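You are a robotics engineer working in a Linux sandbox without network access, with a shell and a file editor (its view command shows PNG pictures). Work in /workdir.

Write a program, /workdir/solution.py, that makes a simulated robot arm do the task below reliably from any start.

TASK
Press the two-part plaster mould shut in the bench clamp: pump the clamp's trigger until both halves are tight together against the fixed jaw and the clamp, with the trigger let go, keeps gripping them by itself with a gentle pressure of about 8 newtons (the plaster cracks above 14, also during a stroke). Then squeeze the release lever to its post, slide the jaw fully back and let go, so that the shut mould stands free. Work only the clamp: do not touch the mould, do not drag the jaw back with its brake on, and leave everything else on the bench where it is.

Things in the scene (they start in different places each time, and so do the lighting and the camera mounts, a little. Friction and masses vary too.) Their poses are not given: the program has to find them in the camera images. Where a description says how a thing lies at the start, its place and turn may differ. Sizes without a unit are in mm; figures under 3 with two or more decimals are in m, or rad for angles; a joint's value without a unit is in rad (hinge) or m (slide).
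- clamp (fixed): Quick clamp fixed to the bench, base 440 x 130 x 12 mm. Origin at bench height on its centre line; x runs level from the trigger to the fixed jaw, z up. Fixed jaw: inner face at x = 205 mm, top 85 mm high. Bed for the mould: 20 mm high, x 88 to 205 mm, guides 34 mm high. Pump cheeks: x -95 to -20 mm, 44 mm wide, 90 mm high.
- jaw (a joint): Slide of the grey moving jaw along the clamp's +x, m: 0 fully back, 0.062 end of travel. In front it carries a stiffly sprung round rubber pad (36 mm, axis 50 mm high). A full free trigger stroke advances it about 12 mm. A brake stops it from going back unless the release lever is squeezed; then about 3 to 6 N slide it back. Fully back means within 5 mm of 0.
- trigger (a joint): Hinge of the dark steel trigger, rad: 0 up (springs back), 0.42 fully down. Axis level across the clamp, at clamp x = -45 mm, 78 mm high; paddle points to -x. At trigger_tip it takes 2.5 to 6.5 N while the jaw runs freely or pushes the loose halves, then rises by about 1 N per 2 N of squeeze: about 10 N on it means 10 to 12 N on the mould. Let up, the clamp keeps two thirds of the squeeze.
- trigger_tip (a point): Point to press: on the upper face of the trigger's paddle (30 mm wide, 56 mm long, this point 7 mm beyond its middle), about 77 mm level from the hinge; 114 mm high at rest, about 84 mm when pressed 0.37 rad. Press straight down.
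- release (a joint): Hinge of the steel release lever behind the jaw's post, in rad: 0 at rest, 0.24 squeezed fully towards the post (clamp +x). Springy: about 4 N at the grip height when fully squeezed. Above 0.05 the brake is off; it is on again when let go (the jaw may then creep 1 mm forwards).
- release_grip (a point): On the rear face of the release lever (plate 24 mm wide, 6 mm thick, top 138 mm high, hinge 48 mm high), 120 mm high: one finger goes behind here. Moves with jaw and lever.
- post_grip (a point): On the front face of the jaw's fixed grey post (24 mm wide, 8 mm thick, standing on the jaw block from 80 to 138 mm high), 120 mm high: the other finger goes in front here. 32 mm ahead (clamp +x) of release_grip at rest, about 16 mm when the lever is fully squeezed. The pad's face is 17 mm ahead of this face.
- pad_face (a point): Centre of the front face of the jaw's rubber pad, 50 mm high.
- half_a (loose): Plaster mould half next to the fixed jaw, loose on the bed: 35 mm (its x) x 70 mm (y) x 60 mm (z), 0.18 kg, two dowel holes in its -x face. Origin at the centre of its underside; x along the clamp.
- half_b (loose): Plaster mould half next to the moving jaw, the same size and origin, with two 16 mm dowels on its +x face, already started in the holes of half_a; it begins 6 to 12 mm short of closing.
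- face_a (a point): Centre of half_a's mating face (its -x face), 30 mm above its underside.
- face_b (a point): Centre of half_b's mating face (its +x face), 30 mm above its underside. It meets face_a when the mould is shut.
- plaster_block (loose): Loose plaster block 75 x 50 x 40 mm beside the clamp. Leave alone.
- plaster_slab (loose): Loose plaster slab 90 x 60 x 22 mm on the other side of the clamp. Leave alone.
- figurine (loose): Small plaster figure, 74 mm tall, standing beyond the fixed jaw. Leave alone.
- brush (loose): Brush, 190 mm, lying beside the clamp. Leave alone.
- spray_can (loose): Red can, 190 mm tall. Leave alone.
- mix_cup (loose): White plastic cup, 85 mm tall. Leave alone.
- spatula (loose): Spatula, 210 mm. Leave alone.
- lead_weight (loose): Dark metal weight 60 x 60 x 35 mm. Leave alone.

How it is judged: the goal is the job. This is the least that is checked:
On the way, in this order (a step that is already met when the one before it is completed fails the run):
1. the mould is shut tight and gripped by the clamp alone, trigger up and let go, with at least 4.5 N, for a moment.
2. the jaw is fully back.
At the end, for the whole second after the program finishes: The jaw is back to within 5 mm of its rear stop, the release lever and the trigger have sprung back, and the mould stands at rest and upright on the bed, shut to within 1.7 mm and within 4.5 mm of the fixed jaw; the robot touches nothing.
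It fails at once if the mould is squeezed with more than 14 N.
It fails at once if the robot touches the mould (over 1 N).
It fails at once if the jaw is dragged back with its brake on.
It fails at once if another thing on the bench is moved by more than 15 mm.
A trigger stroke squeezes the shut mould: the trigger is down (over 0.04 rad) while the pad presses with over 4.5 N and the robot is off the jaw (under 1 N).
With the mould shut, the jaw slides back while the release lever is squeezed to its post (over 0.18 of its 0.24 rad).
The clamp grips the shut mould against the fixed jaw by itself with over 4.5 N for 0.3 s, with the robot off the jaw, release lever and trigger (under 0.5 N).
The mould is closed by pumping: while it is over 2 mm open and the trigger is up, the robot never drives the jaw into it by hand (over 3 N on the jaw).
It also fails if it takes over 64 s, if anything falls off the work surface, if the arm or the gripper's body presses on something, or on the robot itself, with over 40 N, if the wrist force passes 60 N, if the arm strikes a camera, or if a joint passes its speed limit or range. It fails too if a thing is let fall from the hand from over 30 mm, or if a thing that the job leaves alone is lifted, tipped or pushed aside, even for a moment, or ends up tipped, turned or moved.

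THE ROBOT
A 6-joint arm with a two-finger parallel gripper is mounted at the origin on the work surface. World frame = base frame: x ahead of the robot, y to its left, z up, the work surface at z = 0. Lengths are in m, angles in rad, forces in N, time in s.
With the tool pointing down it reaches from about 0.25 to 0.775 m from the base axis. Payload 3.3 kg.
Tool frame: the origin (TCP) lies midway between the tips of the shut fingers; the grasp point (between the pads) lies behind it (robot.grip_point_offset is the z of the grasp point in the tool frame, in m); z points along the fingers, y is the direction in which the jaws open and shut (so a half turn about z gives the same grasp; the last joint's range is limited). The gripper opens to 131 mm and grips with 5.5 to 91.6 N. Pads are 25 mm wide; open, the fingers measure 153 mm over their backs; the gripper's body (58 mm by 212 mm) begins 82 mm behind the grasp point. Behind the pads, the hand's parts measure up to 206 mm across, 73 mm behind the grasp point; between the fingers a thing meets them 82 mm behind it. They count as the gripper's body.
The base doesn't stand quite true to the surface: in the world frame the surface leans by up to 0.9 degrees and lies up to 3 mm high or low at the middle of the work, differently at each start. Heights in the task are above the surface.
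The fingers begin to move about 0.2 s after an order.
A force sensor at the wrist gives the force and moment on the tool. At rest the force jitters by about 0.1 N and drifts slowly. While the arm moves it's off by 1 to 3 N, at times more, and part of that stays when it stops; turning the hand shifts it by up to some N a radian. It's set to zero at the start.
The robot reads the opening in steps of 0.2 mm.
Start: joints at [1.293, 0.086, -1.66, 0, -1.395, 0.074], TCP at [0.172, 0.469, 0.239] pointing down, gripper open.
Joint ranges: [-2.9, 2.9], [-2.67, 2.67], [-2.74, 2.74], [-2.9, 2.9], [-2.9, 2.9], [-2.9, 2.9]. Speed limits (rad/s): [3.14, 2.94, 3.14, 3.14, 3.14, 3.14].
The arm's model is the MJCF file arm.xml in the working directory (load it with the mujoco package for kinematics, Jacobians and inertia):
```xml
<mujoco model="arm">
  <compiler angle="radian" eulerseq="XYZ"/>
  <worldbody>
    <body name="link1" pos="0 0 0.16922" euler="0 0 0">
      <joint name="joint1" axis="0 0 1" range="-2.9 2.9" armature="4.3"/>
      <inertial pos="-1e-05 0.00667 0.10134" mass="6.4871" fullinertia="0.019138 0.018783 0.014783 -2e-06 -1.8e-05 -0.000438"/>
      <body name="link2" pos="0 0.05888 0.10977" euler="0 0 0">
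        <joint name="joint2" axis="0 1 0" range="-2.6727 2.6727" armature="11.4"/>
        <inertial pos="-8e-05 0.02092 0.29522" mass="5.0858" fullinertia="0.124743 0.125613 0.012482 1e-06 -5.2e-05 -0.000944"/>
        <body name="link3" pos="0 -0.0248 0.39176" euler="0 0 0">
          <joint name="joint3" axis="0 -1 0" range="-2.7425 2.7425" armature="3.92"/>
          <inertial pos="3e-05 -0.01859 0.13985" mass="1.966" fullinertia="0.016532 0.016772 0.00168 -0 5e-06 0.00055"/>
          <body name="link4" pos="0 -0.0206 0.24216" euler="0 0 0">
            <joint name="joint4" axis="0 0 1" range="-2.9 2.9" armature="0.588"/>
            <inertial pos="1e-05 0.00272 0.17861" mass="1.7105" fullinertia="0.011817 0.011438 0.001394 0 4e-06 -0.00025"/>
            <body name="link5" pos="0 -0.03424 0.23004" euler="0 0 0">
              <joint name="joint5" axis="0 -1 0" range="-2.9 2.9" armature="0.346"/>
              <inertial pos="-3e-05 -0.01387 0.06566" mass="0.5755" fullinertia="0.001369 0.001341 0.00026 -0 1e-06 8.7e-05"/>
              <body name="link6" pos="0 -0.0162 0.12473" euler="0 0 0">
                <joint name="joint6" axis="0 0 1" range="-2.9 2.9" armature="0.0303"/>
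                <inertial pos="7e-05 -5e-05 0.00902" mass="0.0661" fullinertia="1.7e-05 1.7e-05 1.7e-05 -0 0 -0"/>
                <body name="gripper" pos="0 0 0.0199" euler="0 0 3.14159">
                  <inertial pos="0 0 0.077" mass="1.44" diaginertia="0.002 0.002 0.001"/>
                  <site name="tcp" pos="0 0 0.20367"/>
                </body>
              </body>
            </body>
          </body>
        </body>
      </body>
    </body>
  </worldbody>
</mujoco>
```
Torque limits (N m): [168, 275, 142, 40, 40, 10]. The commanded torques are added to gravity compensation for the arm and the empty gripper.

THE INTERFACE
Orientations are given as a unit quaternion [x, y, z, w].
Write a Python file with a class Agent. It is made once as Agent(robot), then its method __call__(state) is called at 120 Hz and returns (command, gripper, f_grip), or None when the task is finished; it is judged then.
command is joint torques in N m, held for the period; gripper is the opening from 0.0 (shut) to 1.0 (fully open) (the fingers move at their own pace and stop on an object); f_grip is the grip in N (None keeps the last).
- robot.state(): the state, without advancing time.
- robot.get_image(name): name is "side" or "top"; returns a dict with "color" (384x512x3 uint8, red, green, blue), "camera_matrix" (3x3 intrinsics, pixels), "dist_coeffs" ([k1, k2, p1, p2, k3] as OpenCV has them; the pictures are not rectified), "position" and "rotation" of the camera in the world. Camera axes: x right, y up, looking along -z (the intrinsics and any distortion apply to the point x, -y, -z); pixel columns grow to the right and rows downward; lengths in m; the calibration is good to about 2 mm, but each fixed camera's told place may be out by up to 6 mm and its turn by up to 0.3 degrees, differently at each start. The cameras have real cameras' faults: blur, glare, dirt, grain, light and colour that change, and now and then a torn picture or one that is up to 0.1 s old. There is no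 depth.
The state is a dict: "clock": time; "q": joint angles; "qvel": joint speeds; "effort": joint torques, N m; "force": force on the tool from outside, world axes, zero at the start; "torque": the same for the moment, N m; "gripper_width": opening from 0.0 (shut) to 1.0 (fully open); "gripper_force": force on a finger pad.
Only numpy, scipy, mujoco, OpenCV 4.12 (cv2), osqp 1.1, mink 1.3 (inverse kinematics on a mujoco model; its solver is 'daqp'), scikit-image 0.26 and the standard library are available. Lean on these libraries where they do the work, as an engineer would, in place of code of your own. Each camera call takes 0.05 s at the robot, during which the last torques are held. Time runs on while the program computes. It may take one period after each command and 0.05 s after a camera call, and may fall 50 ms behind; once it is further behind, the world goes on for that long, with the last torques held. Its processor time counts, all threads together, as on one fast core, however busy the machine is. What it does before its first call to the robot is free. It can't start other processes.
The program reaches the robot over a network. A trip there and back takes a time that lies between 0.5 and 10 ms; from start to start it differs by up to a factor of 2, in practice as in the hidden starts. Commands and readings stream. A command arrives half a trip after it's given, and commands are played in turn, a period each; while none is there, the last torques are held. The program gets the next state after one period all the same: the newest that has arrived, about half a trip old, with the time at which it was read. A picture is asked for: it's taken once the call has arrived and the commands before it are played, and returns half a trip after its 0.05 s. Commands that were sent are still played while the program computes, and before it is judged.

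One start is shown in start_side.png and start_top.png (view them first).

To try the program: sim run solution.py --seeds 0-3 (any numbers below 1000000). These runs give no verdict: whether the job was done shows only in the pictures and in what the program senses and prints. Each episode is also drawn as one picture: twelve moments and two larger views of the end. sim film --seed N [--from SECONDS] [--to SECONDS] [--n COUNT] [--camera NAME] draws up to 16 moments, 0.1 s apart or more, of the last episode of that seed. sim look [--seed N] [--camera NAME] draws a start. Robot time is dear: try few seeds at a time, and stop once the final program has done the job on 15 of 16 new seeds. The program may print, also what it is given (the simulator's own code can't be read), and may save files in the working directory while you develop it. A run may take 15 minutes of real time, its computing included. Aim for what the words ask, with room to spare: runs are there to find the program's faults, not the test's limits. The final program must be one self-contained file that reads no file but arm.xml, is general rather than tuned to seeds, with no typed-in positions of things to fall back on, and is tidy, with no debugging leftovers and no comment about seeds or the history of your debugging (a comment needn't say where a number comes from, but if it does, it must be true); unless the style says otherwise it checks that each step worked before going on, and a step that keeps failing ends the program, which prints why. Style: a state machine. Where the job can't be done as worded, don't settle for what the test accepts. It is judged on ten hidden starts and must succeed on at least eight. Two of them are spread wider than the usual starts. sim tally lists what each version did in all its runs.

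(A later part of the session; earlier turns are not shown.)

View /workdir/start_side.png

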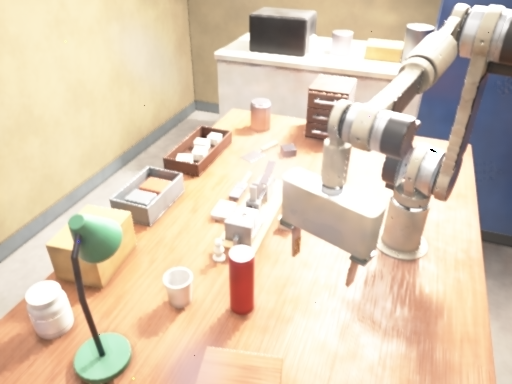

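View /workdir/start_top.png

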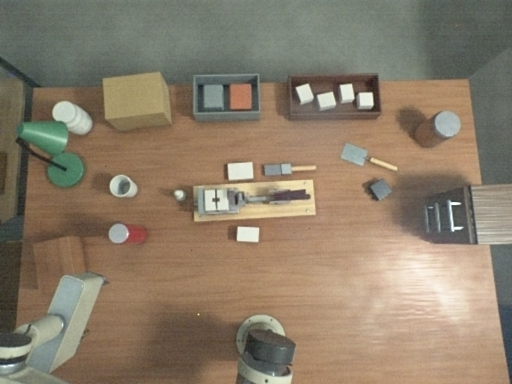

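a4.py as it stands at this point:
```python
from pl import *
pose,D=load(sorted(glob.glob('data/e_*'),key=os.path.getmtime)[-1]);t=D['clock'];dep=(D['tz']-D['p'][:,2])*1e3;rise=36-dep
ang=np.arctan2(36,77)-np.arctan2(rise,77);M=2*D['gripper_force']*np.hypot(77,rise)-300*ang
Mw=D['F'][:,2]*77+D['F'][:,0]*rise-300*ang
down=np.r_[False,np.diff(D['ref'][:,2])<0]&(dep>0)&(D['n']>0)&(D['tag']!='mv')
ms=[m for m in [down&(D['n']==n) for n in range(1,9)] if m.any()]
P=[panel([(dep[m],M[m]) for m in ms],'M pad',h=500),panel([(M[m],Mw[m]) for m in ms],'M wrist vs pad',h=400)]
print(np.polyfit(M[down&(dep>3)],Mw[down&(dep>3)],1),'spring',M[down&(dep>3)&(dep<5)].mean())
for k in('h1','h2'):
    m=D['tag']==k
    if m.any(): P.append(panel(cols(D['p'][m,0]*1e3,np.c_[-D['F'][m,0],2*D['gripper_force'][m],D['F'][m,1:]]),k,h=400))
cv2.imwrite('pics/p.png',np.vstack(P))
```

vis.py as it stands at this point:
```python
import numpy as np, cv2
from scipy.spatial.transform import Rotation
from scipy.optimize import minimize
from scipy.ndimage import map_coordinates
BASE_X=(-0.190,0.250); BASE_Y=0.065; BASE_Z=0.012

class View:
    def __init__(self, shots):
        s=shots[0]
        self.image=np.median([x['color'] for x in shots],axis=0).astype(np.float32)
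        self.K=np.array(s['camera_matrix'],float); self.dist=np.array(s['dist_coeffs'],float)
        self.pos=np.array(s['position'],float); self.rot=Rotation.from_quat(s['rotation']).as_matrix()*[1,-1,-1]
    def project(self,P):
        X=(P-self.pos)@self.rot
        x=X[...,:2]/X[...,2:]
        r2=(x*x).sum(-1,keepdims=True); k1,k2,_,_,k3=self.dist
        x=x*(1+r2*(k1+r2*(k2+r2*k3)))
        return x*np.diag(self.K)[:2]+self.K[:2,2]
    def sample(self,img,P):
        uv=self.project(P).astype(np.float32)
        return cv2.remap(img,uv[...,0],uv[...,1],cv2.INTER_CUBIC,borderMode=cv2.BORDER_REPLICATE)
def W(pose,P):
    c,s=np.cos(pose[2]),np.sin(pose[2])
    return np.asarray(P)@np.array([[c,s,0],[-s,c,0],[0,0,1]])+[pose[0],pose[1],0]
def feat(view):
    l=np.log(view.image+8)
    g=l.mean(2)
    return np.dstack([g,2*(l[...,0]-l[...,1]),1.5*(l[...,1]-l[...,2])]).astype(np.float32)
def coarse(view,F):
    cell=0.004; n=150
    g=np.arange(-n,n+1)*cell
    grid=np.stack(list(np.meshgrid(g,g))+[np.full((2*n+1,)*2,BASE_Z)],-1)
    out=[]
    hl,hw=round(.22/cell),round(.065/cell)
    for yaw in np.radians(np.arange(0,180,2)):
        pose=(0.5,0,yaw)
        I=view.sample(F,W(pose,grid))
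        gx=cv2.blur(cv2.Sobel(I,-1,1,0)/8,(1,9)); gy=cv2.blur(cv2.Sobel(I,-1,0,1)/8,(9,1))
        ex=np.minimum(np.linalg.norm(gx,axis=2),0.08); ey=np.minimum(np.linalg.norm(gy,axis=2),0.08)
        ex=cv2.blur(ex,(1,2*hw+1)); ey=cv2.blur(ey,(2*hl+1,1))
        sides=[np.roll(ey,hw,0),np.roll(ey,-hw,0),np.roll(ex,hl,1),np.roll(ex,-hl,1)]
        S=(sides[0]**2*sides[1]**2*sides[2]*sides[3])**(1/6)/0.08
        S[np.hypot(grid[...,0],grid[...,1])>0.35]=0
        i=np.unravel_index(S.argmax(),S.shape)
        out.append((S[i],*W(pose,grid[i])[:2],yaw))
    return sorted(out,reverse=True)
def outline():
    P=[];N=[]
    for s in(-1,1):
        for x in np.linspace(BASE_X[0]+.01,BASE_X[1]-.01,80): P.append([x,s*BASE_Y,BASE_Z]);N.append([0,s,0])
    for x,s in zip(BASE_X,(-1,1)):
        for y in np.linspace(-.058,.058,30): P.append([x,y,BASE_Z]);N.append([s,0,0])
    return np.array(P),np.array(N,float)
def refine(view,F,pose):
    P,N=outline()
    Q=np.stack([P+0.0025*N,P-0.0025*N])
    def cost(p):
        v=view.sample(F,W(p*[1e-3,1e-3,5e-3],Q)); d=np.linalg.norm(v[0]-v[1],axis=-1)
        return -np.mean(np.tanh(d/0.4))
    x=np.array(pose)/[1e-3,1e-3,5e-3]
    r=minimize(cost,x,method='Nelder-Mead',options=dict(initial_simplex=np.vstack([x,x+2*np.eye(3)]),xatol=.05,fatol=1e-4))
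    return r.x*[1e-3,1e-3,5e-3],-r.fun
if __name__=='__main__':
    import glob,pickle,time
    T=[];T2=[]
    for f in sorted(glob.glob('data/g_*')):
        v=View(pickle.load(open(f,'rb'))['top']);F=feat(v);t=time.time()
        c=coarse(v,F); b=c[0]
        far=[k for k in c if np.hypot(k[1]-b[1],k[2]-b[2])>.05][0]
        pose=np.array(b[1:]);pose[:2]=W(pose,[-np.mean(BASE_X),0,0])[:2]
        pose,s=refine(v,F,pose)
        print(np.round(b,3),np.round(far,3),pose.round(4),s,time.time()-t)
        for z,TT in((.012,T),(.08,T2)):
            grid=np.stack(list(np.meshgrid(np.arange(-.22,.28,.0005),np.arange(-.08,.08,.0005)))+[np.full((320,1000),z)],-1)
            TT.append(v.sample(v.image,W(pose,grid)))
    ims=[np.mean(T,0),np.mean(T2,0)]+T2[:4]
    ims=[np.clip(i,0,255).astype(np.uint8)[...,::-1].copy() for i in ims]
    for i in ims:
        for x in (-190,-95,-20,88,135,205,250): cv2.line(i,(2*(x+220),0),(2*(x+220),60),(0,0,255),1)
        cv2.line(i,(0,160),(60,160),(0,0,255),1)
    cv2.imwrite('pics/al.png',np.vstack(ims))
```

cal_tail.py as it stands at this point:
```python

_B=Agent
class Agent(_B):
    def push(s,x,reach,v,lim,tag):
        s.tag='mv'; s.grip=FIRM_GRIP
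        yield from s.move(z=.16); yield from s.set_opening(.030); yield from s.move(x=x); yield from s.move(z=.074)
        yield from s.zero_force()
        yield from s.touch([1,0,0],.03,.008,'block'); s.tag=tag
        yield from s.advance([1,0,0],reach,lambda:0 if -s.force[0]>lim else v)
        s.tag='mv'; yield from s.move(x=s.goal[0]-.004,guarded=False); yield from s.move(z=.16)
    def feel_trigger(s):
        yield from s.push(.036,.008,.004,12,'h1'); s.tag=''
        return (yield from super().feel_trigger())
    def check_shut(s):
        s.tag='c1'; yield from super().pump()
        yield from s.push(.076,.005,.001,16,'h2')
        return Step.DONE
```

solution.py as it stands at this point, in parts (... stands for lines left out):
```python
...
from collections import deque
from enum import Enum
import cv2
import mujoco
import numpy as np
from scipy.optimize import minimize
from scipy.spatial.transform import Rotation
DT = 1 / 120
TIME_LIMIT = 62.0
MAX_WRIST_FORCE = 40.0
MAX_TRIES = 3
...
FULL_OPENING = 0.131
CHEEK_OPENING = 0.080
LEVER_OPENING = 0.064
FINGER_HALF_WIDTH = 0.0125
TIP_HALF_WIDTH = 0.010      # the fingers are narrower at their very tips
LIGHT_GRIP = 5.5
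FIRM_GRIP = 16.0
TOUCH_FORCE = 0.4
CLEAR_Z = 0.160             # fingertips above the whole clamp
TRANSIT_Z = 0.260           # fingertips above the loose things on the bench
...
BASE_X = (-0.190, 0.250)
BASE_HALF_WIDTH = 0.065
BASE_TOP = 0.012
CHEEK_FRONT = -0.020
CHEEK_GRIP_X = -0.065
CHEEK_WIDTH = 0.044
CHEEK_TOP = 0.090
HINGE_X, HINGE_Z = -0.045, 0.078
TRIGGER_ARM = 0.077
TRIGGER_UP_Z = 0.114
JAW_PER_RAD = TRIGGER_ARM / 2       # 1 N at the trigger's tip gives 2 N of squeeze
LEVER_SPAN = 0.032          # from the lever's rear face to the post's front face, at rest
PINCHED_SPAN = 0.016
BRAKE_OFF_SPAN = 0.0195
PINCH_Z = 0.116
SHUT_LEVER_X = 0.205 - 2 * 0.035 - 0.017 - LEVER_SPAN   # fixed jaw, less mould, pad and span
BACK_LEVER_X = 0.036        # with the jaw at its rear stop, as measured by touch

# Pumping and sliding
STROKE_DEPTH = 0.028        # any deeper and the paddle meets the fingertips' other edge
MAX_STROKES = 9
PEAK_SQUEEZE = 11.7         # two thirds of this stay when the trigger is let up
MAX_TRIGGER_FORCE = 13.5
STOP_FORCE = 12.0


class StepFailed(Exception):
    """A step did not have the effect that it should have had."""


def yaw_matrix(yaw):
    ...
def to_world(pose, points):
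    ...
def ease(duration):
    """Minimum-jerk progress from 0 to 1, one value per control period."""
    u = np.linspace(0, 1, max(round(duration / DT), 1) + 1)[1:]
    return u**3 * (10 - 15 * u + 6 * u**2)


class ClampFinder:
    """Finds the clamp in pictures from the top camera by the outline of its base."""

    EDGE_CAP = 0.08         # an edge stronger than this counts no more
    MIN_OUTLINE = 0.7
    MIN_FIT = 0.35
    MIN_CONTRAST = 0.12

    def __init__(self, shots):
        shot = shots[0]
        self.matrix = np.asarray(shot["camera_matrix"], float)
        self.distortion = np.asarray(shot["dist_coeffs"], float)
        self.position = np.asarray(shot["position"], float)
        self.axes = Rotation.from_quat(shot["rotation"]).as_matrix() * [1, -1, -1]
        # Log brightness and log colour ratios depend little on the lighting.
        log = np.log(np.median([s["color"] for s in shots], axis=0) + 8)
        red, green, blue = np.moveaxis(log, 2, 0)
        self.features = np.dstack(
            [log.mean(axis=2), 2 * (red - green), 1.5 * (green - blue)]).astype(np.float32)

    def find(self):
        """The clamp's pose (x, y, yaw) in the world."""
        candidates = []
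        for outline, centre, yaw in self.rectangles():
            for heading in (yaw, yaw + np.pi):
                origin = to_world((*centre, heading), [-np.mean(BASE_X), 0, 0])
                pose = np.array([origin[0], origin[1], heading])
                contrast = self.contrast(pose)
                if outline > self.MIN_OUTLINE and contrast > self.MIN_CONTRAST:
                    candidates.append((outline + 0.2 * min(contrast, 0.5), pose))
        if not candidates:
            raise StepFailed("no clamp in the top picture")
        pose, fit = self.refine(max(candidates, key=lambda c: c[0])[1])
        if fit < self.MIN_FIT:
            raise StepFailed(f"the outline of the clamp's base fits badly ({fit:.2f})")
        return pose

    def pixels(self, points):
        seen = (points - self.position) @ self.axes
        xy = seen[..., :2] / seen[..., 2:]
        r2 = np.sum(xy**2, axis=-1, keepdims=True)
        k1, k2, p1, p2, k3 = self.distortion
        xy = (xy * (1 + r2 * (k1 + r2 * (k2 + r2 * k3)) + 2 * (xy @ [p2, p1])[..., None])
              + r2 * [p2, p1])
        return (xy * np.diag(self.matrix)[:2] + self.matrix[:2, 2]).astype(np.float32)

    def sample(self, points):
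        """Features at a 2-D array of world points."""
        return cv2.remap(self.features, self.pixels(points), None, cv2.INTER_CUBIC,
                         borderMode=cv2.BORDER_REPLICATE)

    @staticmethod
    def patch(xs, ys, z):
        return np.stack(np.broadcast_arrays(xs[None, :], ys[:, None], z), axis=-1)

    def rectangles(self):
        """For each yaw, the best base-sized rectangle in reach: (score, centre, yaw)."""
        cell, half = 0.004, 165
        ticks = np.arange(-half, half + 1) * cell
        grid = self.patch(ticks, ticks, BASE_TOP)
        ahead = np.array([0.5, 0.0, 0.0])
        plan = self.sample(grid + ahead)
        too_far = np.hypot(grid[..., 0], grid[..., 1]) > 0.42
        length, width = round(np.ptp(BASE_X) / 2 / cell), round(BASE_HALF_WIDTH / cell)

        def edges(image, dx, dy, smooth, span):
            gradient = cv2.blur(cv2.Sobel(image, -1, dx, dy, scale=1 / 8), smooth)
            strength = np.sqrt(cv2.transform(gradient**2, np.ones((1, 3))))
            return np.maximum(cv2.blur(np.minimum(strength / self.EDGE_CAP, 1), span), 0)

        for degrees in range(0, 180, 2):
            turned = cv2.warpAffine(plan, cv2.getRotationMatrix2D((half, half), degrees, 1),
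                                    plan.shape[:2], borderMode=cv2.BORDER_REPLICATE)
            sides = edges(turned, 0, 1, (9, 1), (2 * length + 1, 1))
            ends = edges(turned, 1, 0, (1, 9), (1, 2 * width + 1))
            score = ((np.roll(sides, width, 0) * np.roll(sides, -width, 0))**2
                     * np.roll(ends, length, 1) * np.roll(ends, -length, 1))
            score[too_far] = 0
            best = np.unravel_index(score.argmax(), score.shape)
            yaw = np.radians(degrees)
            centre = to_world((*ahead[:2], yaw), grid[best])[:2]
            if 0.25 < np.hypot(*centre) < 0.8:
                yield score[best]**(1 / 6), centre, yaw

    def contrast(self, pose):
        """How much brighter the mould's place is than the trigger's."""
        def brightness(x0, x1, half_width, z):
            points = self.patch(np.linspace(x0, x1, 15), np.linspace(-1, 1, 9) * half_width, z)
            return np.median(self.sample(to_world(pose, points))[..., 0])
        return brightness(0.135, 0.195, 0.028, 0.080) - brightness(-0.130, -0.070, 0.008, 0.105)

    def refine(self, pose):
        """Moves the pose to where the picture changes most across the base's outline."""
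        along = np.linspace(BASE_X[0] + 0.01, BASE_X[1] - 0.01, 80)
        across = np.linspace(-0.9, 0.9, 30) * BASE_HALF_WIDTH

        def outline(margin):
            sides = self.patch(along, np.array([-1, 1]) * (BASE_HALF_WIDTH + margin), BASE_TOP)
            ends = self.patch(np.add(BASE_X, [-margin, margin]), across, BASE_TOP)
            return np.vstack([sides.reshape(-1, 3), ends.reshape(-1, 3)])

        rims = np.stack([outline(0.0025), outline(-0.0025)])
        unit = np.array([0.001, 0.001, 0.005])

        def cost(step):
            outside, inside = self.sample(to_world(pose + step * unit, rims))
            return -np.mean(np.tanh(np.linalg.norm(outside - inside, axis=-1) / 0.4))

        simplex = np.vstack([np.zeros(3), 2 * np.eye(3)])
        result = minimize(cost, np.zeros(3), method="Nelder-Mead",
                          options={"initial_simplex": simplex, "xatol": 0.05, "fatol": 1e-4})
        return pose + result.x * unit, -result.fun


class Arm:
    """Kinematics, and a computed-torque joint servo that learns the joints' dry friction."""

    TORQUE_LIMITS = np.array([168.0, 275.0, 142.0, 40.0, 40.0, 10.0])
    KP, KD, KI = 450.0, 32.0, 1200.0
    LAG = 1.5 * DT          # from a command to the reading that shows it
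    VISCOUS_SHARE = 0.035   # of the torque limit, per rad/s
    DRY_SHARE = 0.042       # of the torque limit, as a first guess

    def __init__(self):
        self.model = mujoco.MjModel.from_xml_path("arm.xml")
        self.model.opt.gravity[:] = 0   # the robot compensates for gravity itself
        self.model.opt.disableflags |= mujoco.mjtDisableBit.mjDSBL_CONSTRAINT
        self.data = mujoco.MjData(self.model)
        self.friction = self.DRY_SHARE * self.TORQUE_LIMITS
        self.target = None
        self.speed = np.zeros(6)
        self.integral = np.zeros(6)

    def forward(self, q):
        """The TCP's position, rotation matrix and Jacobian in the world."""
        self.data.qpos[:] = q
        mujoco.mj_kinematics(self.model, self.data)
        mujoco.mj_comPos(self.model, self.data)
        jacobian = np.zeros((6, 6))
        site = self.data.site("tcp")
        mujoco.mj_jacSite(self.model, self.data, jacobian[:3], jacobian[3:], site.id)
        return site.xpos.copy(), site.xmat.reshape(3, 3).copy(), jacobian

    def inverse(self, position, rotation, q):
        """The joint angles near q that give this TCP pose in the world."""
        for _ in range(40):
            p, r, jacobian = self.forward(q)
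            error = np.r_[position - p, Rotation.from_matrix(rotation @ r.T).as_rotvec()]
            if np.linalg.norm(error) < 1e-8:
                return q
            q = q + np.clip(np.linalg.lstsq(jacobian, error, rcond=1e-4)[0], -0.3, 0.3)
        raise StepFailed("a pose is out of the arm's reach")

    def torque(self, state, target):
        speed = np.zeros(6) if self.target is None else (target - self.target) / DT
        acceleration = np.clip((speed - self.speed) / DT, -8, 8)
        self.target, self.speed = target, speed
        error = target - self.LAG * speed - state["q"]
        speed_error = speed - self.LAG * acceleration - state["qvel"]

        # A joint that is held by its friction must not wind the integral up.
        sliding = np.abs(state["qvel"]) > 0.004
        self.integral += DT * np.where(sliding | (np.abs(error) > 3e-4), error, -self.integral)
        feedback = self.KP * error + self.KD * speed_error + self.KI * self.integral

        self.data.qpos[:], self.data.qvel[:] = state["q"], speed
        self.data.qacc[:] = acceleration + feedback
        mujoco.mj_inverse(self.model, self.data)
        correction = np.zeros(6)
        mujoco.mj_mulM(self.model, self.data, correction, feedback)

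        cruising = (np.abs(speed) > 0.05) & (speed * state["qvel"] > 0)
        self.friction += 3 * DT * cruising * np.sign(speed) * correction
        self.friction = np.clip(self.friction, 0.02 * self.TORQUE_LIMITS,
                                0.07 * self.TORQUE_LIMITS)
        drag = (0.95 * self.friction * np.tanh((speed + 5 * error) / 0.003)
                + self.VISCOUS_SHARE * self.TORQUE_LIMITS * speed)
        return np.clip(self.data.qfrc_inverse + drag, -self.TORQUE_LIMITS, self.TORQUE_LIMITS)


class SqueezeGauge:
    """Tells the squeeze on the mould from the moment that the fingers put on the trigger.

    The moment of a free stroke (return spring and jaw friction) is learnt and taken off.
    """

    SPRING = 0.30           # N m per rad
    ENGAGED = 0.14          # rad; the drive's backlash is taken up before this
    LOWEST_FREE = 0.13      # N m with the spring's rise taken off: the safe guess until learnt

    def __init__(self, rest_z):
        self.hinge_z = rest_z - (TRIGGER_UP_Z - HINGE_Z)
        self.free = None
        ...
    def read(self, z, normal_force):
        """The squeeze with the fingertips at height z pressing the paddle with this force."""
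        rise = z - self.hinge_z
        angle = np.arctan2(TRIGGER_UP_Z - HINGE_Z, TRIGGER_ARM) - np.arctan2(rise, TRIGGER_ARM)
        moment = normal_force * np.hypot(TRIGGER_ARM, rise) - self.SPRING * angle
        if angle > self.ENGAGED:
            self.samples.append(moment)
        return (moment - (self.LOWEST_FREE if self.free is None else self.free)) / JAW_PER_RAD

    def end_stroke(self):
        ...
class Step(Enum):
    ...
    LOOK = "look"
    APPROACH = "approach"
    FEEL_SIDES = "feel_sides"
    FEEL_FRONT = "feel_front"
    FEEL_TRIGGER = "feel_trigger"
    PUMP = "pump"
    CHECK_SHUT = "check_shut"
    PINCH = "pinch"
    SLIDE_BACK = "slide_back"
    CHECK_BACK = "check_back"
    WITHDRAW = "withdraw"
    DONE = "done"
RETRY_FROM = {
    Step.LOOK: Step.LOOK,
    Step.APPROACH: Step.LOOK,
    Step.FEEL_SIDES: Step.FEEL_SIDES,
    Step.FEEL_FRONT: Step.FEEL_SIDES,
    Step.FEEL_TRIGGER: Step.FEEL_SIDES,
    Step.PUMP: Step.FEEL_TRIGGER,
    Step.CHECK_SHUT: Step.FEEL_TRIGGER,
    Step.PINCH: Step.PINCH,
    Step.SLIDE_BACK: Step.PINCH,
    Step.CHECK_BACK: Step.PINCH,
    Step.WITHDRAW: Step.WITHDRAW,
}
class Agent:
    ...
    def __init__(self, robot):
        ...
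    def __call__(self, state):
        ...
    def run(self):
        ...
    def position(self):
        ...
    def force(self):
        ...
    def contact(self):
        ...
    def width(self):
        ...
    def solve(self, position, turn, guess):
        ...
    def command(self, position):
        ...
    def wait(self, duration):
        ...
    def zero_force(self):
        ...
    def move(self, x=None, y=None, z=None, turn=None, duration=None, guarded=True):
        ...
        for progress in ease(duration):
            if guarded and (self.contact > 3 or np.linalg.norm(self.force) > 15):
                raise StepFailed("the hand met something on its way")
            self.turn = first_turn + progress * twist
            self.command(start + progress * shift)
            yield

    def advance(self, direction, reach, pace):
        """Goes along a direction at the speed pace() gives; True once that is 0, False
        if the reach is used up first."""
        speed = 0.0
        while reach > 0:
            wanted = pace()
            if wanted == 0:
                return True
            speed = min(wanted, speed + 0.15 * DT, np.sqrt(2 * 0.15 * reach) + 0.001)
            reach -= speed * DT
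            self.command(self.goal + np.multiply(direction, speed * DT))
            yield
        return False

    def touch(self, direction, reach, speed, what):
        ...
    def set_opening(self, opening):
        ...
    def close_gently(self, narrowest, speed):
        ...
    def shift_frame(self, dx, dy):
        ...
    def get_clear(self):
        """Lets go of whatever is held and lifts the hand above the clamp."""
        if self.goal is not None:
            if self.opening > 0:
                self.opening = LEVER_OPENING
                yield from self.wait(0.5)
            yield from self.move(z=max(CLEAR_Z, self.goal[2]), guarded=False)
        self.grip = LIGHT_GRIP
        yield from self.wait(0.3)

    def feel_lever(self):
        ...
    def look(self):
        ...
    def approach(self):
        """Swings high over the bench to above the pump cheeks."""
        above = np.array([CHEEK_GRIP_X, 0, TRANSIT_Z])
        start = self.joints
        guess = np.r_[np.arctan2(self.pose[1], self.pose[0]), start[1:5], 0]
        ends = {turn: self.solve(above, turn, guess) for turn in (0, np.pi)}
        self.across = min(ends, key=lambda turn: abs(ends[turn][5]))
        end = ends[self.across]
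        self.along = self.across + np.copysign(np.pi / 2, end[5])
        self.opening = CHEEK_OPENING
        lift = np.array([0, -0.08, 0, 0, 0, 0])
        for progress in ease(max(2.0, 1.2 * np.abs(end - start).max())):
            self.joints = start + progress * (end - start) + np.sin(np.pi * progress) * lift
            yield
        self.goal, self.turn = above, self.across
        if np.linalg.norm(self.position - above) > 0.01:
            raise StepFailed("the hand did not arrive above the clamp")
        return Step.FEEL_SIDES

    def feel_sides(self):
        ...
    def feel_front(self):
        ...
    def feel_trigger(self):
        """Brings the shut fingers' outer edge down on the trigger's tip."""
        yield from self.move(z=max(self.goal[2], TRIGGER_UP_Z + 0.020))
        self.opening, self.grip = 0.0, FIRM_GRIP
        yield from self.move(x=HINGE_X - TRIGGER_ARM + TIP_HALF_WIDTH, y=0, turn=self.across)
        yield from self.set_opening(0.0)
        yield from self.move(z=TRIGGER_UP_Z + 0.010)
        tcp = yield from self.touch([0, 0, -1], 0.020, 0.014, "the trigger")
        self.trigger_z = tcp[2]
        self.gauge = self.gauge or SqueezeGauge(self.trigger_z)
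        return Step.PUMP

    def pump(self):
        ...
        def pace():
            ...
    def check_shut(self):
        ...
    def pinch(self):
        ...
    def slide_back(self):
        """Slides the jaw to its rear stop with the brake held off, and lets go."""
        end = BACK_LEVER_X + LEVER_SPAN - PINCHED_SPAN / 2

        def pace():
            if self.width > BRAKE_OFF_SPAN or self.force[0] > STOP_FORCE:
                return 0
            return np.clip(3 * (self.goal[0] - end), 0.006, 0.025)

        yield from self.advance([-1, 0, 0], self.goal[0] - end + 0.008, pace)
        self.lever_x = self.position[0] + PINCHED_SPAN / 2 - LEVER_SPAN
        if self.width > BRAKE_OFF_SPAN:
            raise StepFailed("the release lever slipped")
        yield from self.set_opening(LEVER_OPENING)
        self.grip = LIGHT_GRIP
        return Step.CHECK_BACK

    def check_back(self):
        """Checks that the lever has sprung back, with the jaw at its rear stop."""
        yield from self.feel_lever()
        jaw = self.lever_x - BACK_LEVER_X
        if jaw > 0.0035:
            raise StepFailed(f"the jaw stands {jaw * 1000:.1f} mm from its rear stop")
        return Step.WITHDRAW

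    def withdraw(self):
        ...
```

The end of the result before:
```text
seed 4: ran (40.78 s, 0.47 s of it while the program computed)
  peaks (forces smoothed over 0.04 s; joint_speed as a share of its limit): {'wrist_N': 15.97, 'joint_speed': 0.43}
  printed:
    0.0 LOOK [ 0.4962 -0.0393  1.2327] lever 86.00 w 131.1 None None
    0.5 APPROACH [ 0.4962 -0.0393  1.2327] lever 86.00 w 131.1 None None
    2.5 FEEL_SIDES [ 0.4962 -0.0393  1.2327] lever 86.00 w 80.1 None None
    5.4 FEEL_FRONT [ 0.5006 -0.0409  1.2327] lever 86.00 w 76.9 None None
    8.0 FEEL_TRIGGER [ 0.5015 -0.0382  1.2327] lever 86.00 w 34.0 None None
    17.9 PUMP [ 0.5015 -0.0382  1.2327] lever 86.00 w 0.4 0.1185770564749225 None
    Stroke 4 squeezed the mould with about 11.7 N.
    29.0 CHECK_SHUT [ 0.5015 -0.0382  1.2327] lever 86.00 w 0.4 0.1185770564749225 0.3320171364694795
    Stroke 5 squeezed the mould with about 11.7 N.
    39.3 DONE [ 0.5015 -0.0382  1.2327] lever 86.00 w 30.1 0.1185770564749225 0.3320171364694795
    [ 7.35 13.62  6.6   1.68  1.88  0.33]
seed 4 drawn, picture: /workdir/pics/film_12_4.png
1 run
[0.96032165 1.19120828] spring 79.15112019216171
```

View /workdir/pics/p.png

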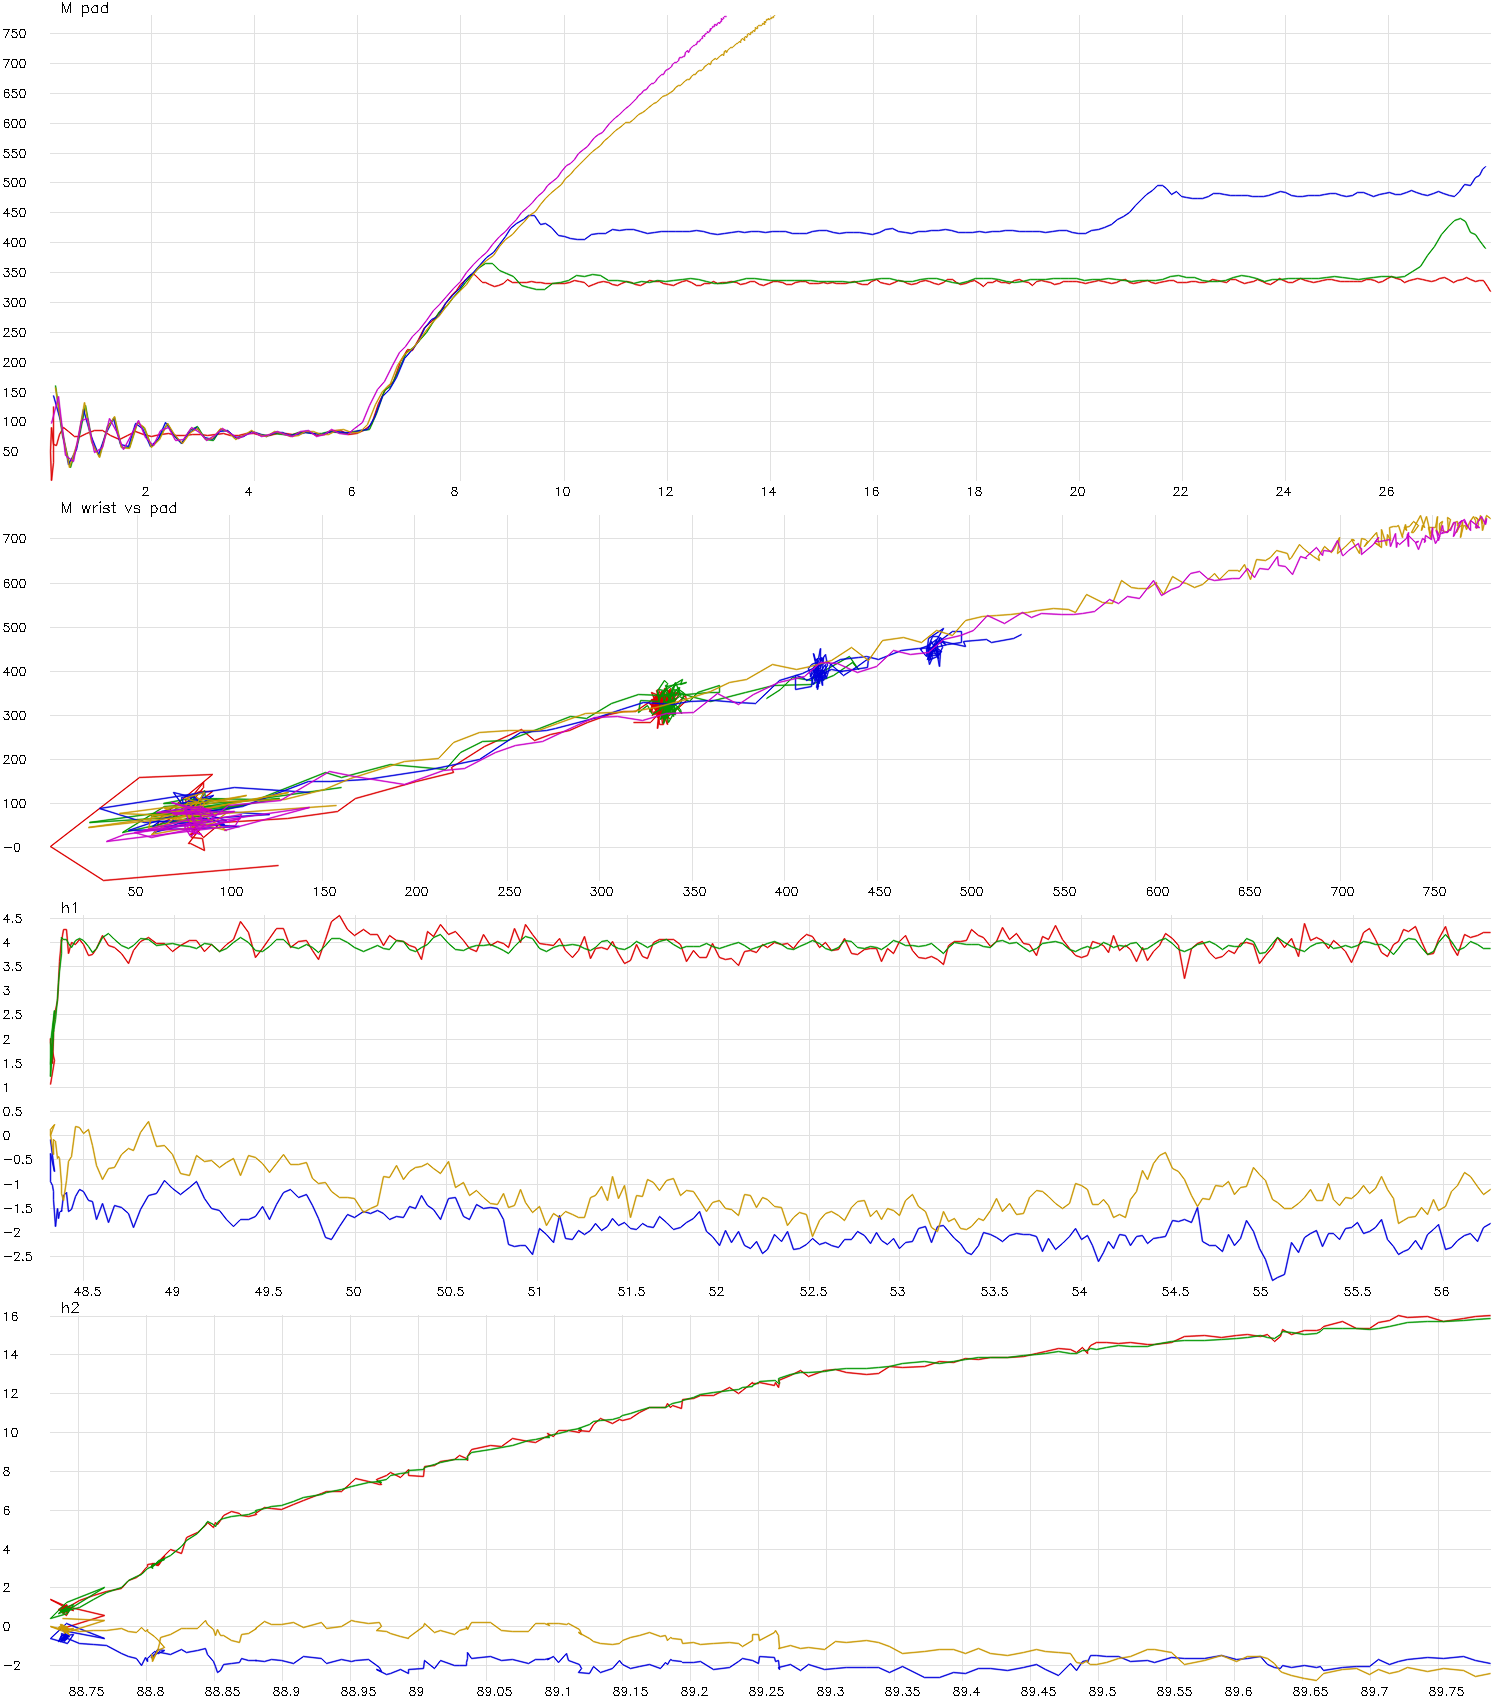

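```bash
cd /workdir; python - <<'E'
s=open('solution.py').read()
def r(a,b):
    global s
    assert a in s,a
    s=s.replace(a,b)
r("JAW_PER_RAD = TRIGGER_ARM / 2       # 1 N at the trigger's tip gives 2 N of squeeze\n","")
r("/ JAW_PER_RAD","/ self.LEVERAGE")
r("""    SPRING = 0.30           # N m per rad
""","""    LEVERAGE = 0.0465       # N m per N: the jaw's measured travel per rad, plus finger friction
    SPRING = 0.30           # N m per rad
""")
r("BRAKE_OFF_SPAN = 0.0195","BRAKE_OFF_SPAN = 0.018      # up to this the lever counts as being at its post")
r("MAX_TRIGGER_FORCE = 13.5","MAX_TRIGGER_FORCE = 16.0")
r("STOP_FORCE = 12.0","STOP_FORCE = 11.0\nSIDE_GIVE = 0.0003          # m/s per N: how the hand yields across the jaw's slide")
r("""        yield from self.move(z=TRIGGER_UP_Z + 0.010)
        tcp = yield from self.touch([0, 0, -1], 0.020,""","""        yield from self.move(z=TRIGGER_UP_Z + 0.012)
        yield from self.zero_force()
        tcp = yield from self.touch([0, 0, -1], 0.024,""")
r("""                self.opening = LEVER_OPENING
                yield from self.wait(0.5)""","""                self.opening = max(self.opening, LEVER_OPENING)
                yield from self.wait(0.5)""")
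r("""        self.goal, self.turn = above, self.across
        if np.linalg.norm(self.position - above) > 0.01:
            raise StepFailed("the hand did not arrive above the clamp")
""","""        if np.linalg.norm(self.position - above) > 0.01:
            raise StepFailed("the hand did not arrive above the clamp")
        self.goal, self.turn = above, self.across
""")
r('''    def advance(self, direction, reach, pace):
        """Goes along a direction at the speed pace() gives; True once that is 0, False
        if the reach is used up first."""''','''    def advance(self, direction, reach, pace, give=(0, 0, 0)):
        """Goes along a direction at the speed pace() gives, yielding to the wrist force by
        give on each axis. True once the pace is 0, False if the reach is used up first."""''')
r("self.command(self.goal + np.multiply(direction, speed * DT))","self.command(self.goal + DT * (np.multiply(direction, speed) + self.force * give))")
r("self.goal[0] - end + 0.008, pace)","self.goal[0] - end + 0.008, pace,\n                                give=(0, SIDE_GIVE, SIDE_GIVE))")
r("if jaw > 0.0035:","if abs(jaw) > 0.003:")
open('solution.py','w').write(s)
E
sed -i "s/s.tag='c1'; yield from super().pump()/pass/; s/.001,16,'h2'/.001,16.5,'h2'/; s/yield from s.push(.036,.008,/yield from s.push(.026,.005,/; s/touch(\[1,0,0\],.03,/touch([1,0,0],.035,/" cal_tail.py
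cat solution.py dev_tail.py > dev.py; cat dev.py cal_tail.py > cal.py; sim run cal.py --seeds 6; python a4.py
mkdir -p looks; for s in $(seq 100 147); do f=$(sim look --seed $s --camera top | awk '{print $2}'); mv $f looks/$s.png; done
cat > t_vis2.py <<'E'
from solution import *
import glob,pickle
b=pickle.load(open(sorted(glob.glob('data/g_*'))[0],'rb'))['top'][0];T=[]
for f in sorted(glob.glob('looks/*')):
    im=cv2.imread(f);c=ClampFinder([dict(b,color=im[...,::-1],position=[.347,.01,1.243])])
    r=sorted(c.rectangles(),key=lambda r:-r[0]);far=[k for k in r if np.hypot(*(k[1]-r[0][1]))>.05][:1]
    try: p=c.find()
    except StepFailed as e: print(f,e);continue
    print(f,im.shape,p.round(3),'%.2f'%r[0][0],['%.2f'%k[0] for k in far],'%.2f %.2f'%(c.contrast(p),c.refine(p)[1]))
    g=c.patch(np.arange(-.22,.28,.002),np.arange(-.09,.09,.002),.012);T.append(cv2.remap(im,c.pixels(to_world(p,g)),None,cv2.INTER_LINEAR))
T+=[T[0]*0]*(-len(T)%6)
cv2.imwrite('pics/al.png',np.vstack([np.hstack(T[i:i+6]) for i in range(0,len(T),6)]))
E
python t_vis2.py
```

View /workdir/pics/p.png

View /workdir/pics/al.png

```text
seed 6: ran (40.78 s, 0.51 s of it while the program computed)
  peaks (forces smoothed over 0.04 s; joint_speed as a share of its limit): {'wrist_N': 16.2, 'joint_speed': 0.43}
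  printed:
    0.0 LOOK [0.5842 0.0823 1.4752] lever 86.00 w 131.1 None None
    0.6 APPROACH [0.5842 0.0823 1.4752] lever 86.00 w 131.1 None None
    2.6 FEEL_SIDES [0.5842 0.0823 1.4752] lever 86.00 w 80.1 None None
    5.5 FEEL_FRONT [0.5861 0.0821 1.4752] lever 86.00 w 76.3 None None
    8.2 FEEL_TRIGGER [0.5864 0.0847 1.4752] lever 86.00 w 34.0 None None
    17.7 PUMP [0.5864 0.0847 1.4752] lever 86.00 w 0.4 0.11614455951471864 None
    Stroke 5 squeezed the mould with about 11.7 N.
    31.4 CHECK_SHUT [0.5864 0.0847 1.4752] lever 86.00 w 0.4 0.11614455951471864 0.33196077740565805
    39.3 DONE [0.5864 0.0847 1.4752] lever 86.00 w 30.1 0.11614455951471864 0.33196077740565805
    [ 7.36 13.83  6.59  1.68  1.9   0.33]
seed 6 drawn, picture: /workdir/pics/film_13_6.png
1 run
[  0.97055525 -11.09319071] spring 80.3177688900913
looks/100.png (384, 512, 3) [0.551 0.046 1.25 ] 1.00 ['0.76'] 1.16 0.87
looks/101.png (384, 512, 3) [0.455 0.005 1.656] 0.97 ['0.59'] 1.16 0.64
looks/102.png (384, 512, 3) [0.583 0.014 1.455] 0.99 ['0.73'] 1.05 0.69
looks/103.png (384, 512, 3) [ 0.583 -0.027  1.896] 0.99 ['0.69'] 0.90 0.77
looks/104.png (384, 512, 3) [ 0.52  -0.013  1.287] 1.00 ['0.74'] 1.00 0.78
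looks/105.png (384, 512, 3) [ 0.594 -0.064  1.586] 0.99 ['0.73'] 0.87 0.75
looks/106.png (384, 512, 3) [ 0.595 -0.114  1.595] 1.00 ['0.78'] 1.18 0.81
looks/107.png (384, 512, 3) [0.466 0.107 1.785] 1.00 ['0.65'] 1.17 0.89
looks/108.png (384, 512, 3) [ 0.502 -0.091  1.447] 0.97 ['0.65'] 0.46 0.68
looks/109.png (384, 512, 3) [0.597 0.115 1.432] 1.00 ['0.68'] 1.20 0.74
looks/110.png (384, 512, 3) [0.576 0.098 1.598] 1.00 ['0.69'] 1.13 0.80
looks/111.png (384, 512, 3) [ 0.542 -0.043  1.734] 0.99 ['0.72'] 1.11 0.79
looks/112.png (384, 512, 3) [0.473 0.021 1.199] 0.99 ['0.69'] 1.07 0.86
looks/113.png (384, 512, 3) [ 0.549 -0.154  1.685] 1.00 ['0.73'] 1.02 0.73
looks/114.png (384, 512, 3) [ 0.495 -0.116  1.743] 1.00 ['0.67'] 0.94 0.68
looks/115.png (384, 512, 3) [ 0.476 -0.015  1.868] 0.95 ['0.59'] 0.60 0.60
looks/116.png (384, 512, 3) [0.465 0.083 1.982] 0.92 ['0.54'] 0.71 0.52
looks/117.png (384, 512, 3) [0.445 0.003 1.487] 0.98 ['0.64'] 1.08 0.77
looks/118.png (384, 512, 3) [0.455 0.149 1.395] 1.00 ['0.60'] 0.82 0.82
looks/119.png (384, 512, 3) [0.468 0.101 1.314] 0.99 ['0.62'] 1.05 0.80
looks/120.png (384, 512, 3) [ 0.527 -0.093  1.73 ] 0.99 ['0.66'] 1.11 0.71
looks/121.png (384, 512, 3) [0.452 0.049 1.673] 1.00 ['0.67'] 0.56 0.85
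looks/122.png (384, 512, 3) [ 0.477 -0.02   1.386] 0.97 ['0.59'] 1.04 0.72
looks/123.png (384, 512, 3) [0.506 0.036 1.341] 0.99 ['0.70'] 0.48 0.68
looks/124.png (384, 512, 3) [0.597 0.108 1.801] 1.00 ['0.69'] 1.14 0.73
looks/125.png (384, 512, 3) [ 0.442 -0.095  1.363] 0.92 ['0.45'] 0.32 0.38
looks/126.png (384, 512, 3) [0.458 0.101 1.99 ] 1.00 ['0.70'] 1.09 0.88
looks/127.png (384, 512, 3) [ 0.461 -0.13   1.913] 1.00 ['0.65'] 0.81 0.78
looks/128.png (384, 512, 3) [0.493 0.055 1.521] 1.00 ['0.66'] 0.92 0.85
looks/129.png (384, 512, 3) [ 0.547 -0.028  1.934] 0.99 ['0.68'] 0.94 0.76
looks/130.png (384, 512, 3) [ 0.415 -0.131  1.504] 0.98 ['0.71'] 1.06 0.74
looks/131.png (384, 512, 3) [0.522 0.02  1.304] 1.00 ['0.73'] 1.25 0.88
looks/132.png (384, 512, 3) [0.402 0.118 1.924] 1.00 ['0.61'] 1.27 0.80
looks/133.png (384, 512, 3) [ 0.483 -0.064  1.667] 1.00 ['0.65'] 0.94 0.77
looks/134.png (384, 512, 3) [ 0.551 -0.016  1.827] 0.99 ['0.73'] 0.95 0.63
looks/135.png (384, 512, 3) [0.435 0.046 1.992] 1.00 ['0.63'] 0.81 0.87
looks/136.png (384, 512, 3) [ 0.506 -0.037  1.497] 1.00 ['0.67'] 0.83 0.72
looks/137.png (384, 512, 3) [ 0.524 -0.015  1.712] 1.00 ['0.65'] 1.19 0.77
looks/138.png (384, 512, 3) [0.458 0.032 1.964] 1.00 ['0.66'] 1.13 0.81
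looks/139.png (384, 512, 3) [ 0.492 -0.04   1.223] 0.99 ['0.71'] 0.89 0.76
looks/140.png (384, 512, 3) [ 0.593 -0.041  1.368] 1.00 ['0.74'] 1.01 0.77
looks/141.png (384, 512, 3) [0.555 0.049 1.339] 1.00 ['0.74'] 0.90 0.82
looks/142.png (384, 512, 3) [ 0.508 -0.135  1.972] 0.98 ['0.71'] 1.01 0.68
looks/143.png (384, 512, 3) [0.452 0.01  1.735] 0.97 ['0.72'] 0.74 0.70
looks/144.png (384, 512, 3) [ 0.562 -0.059  1.283] 0.99 ['0.71'] 1.09 0.80
looks/145.png (384, 512, 3) [ 0.442 -0.081  1.375] 0.99 ['0.56'] 0.90 0.71
looks/146.png (384, 512, 3) [ 0.434 -0.025  1.466] 1.00 ['0.68'] 0.80 0.70
looks/147.png (384, 512, 3) [0.457 0.048 1.647] 1.00 ['0.64'] 0.88 0.84
```

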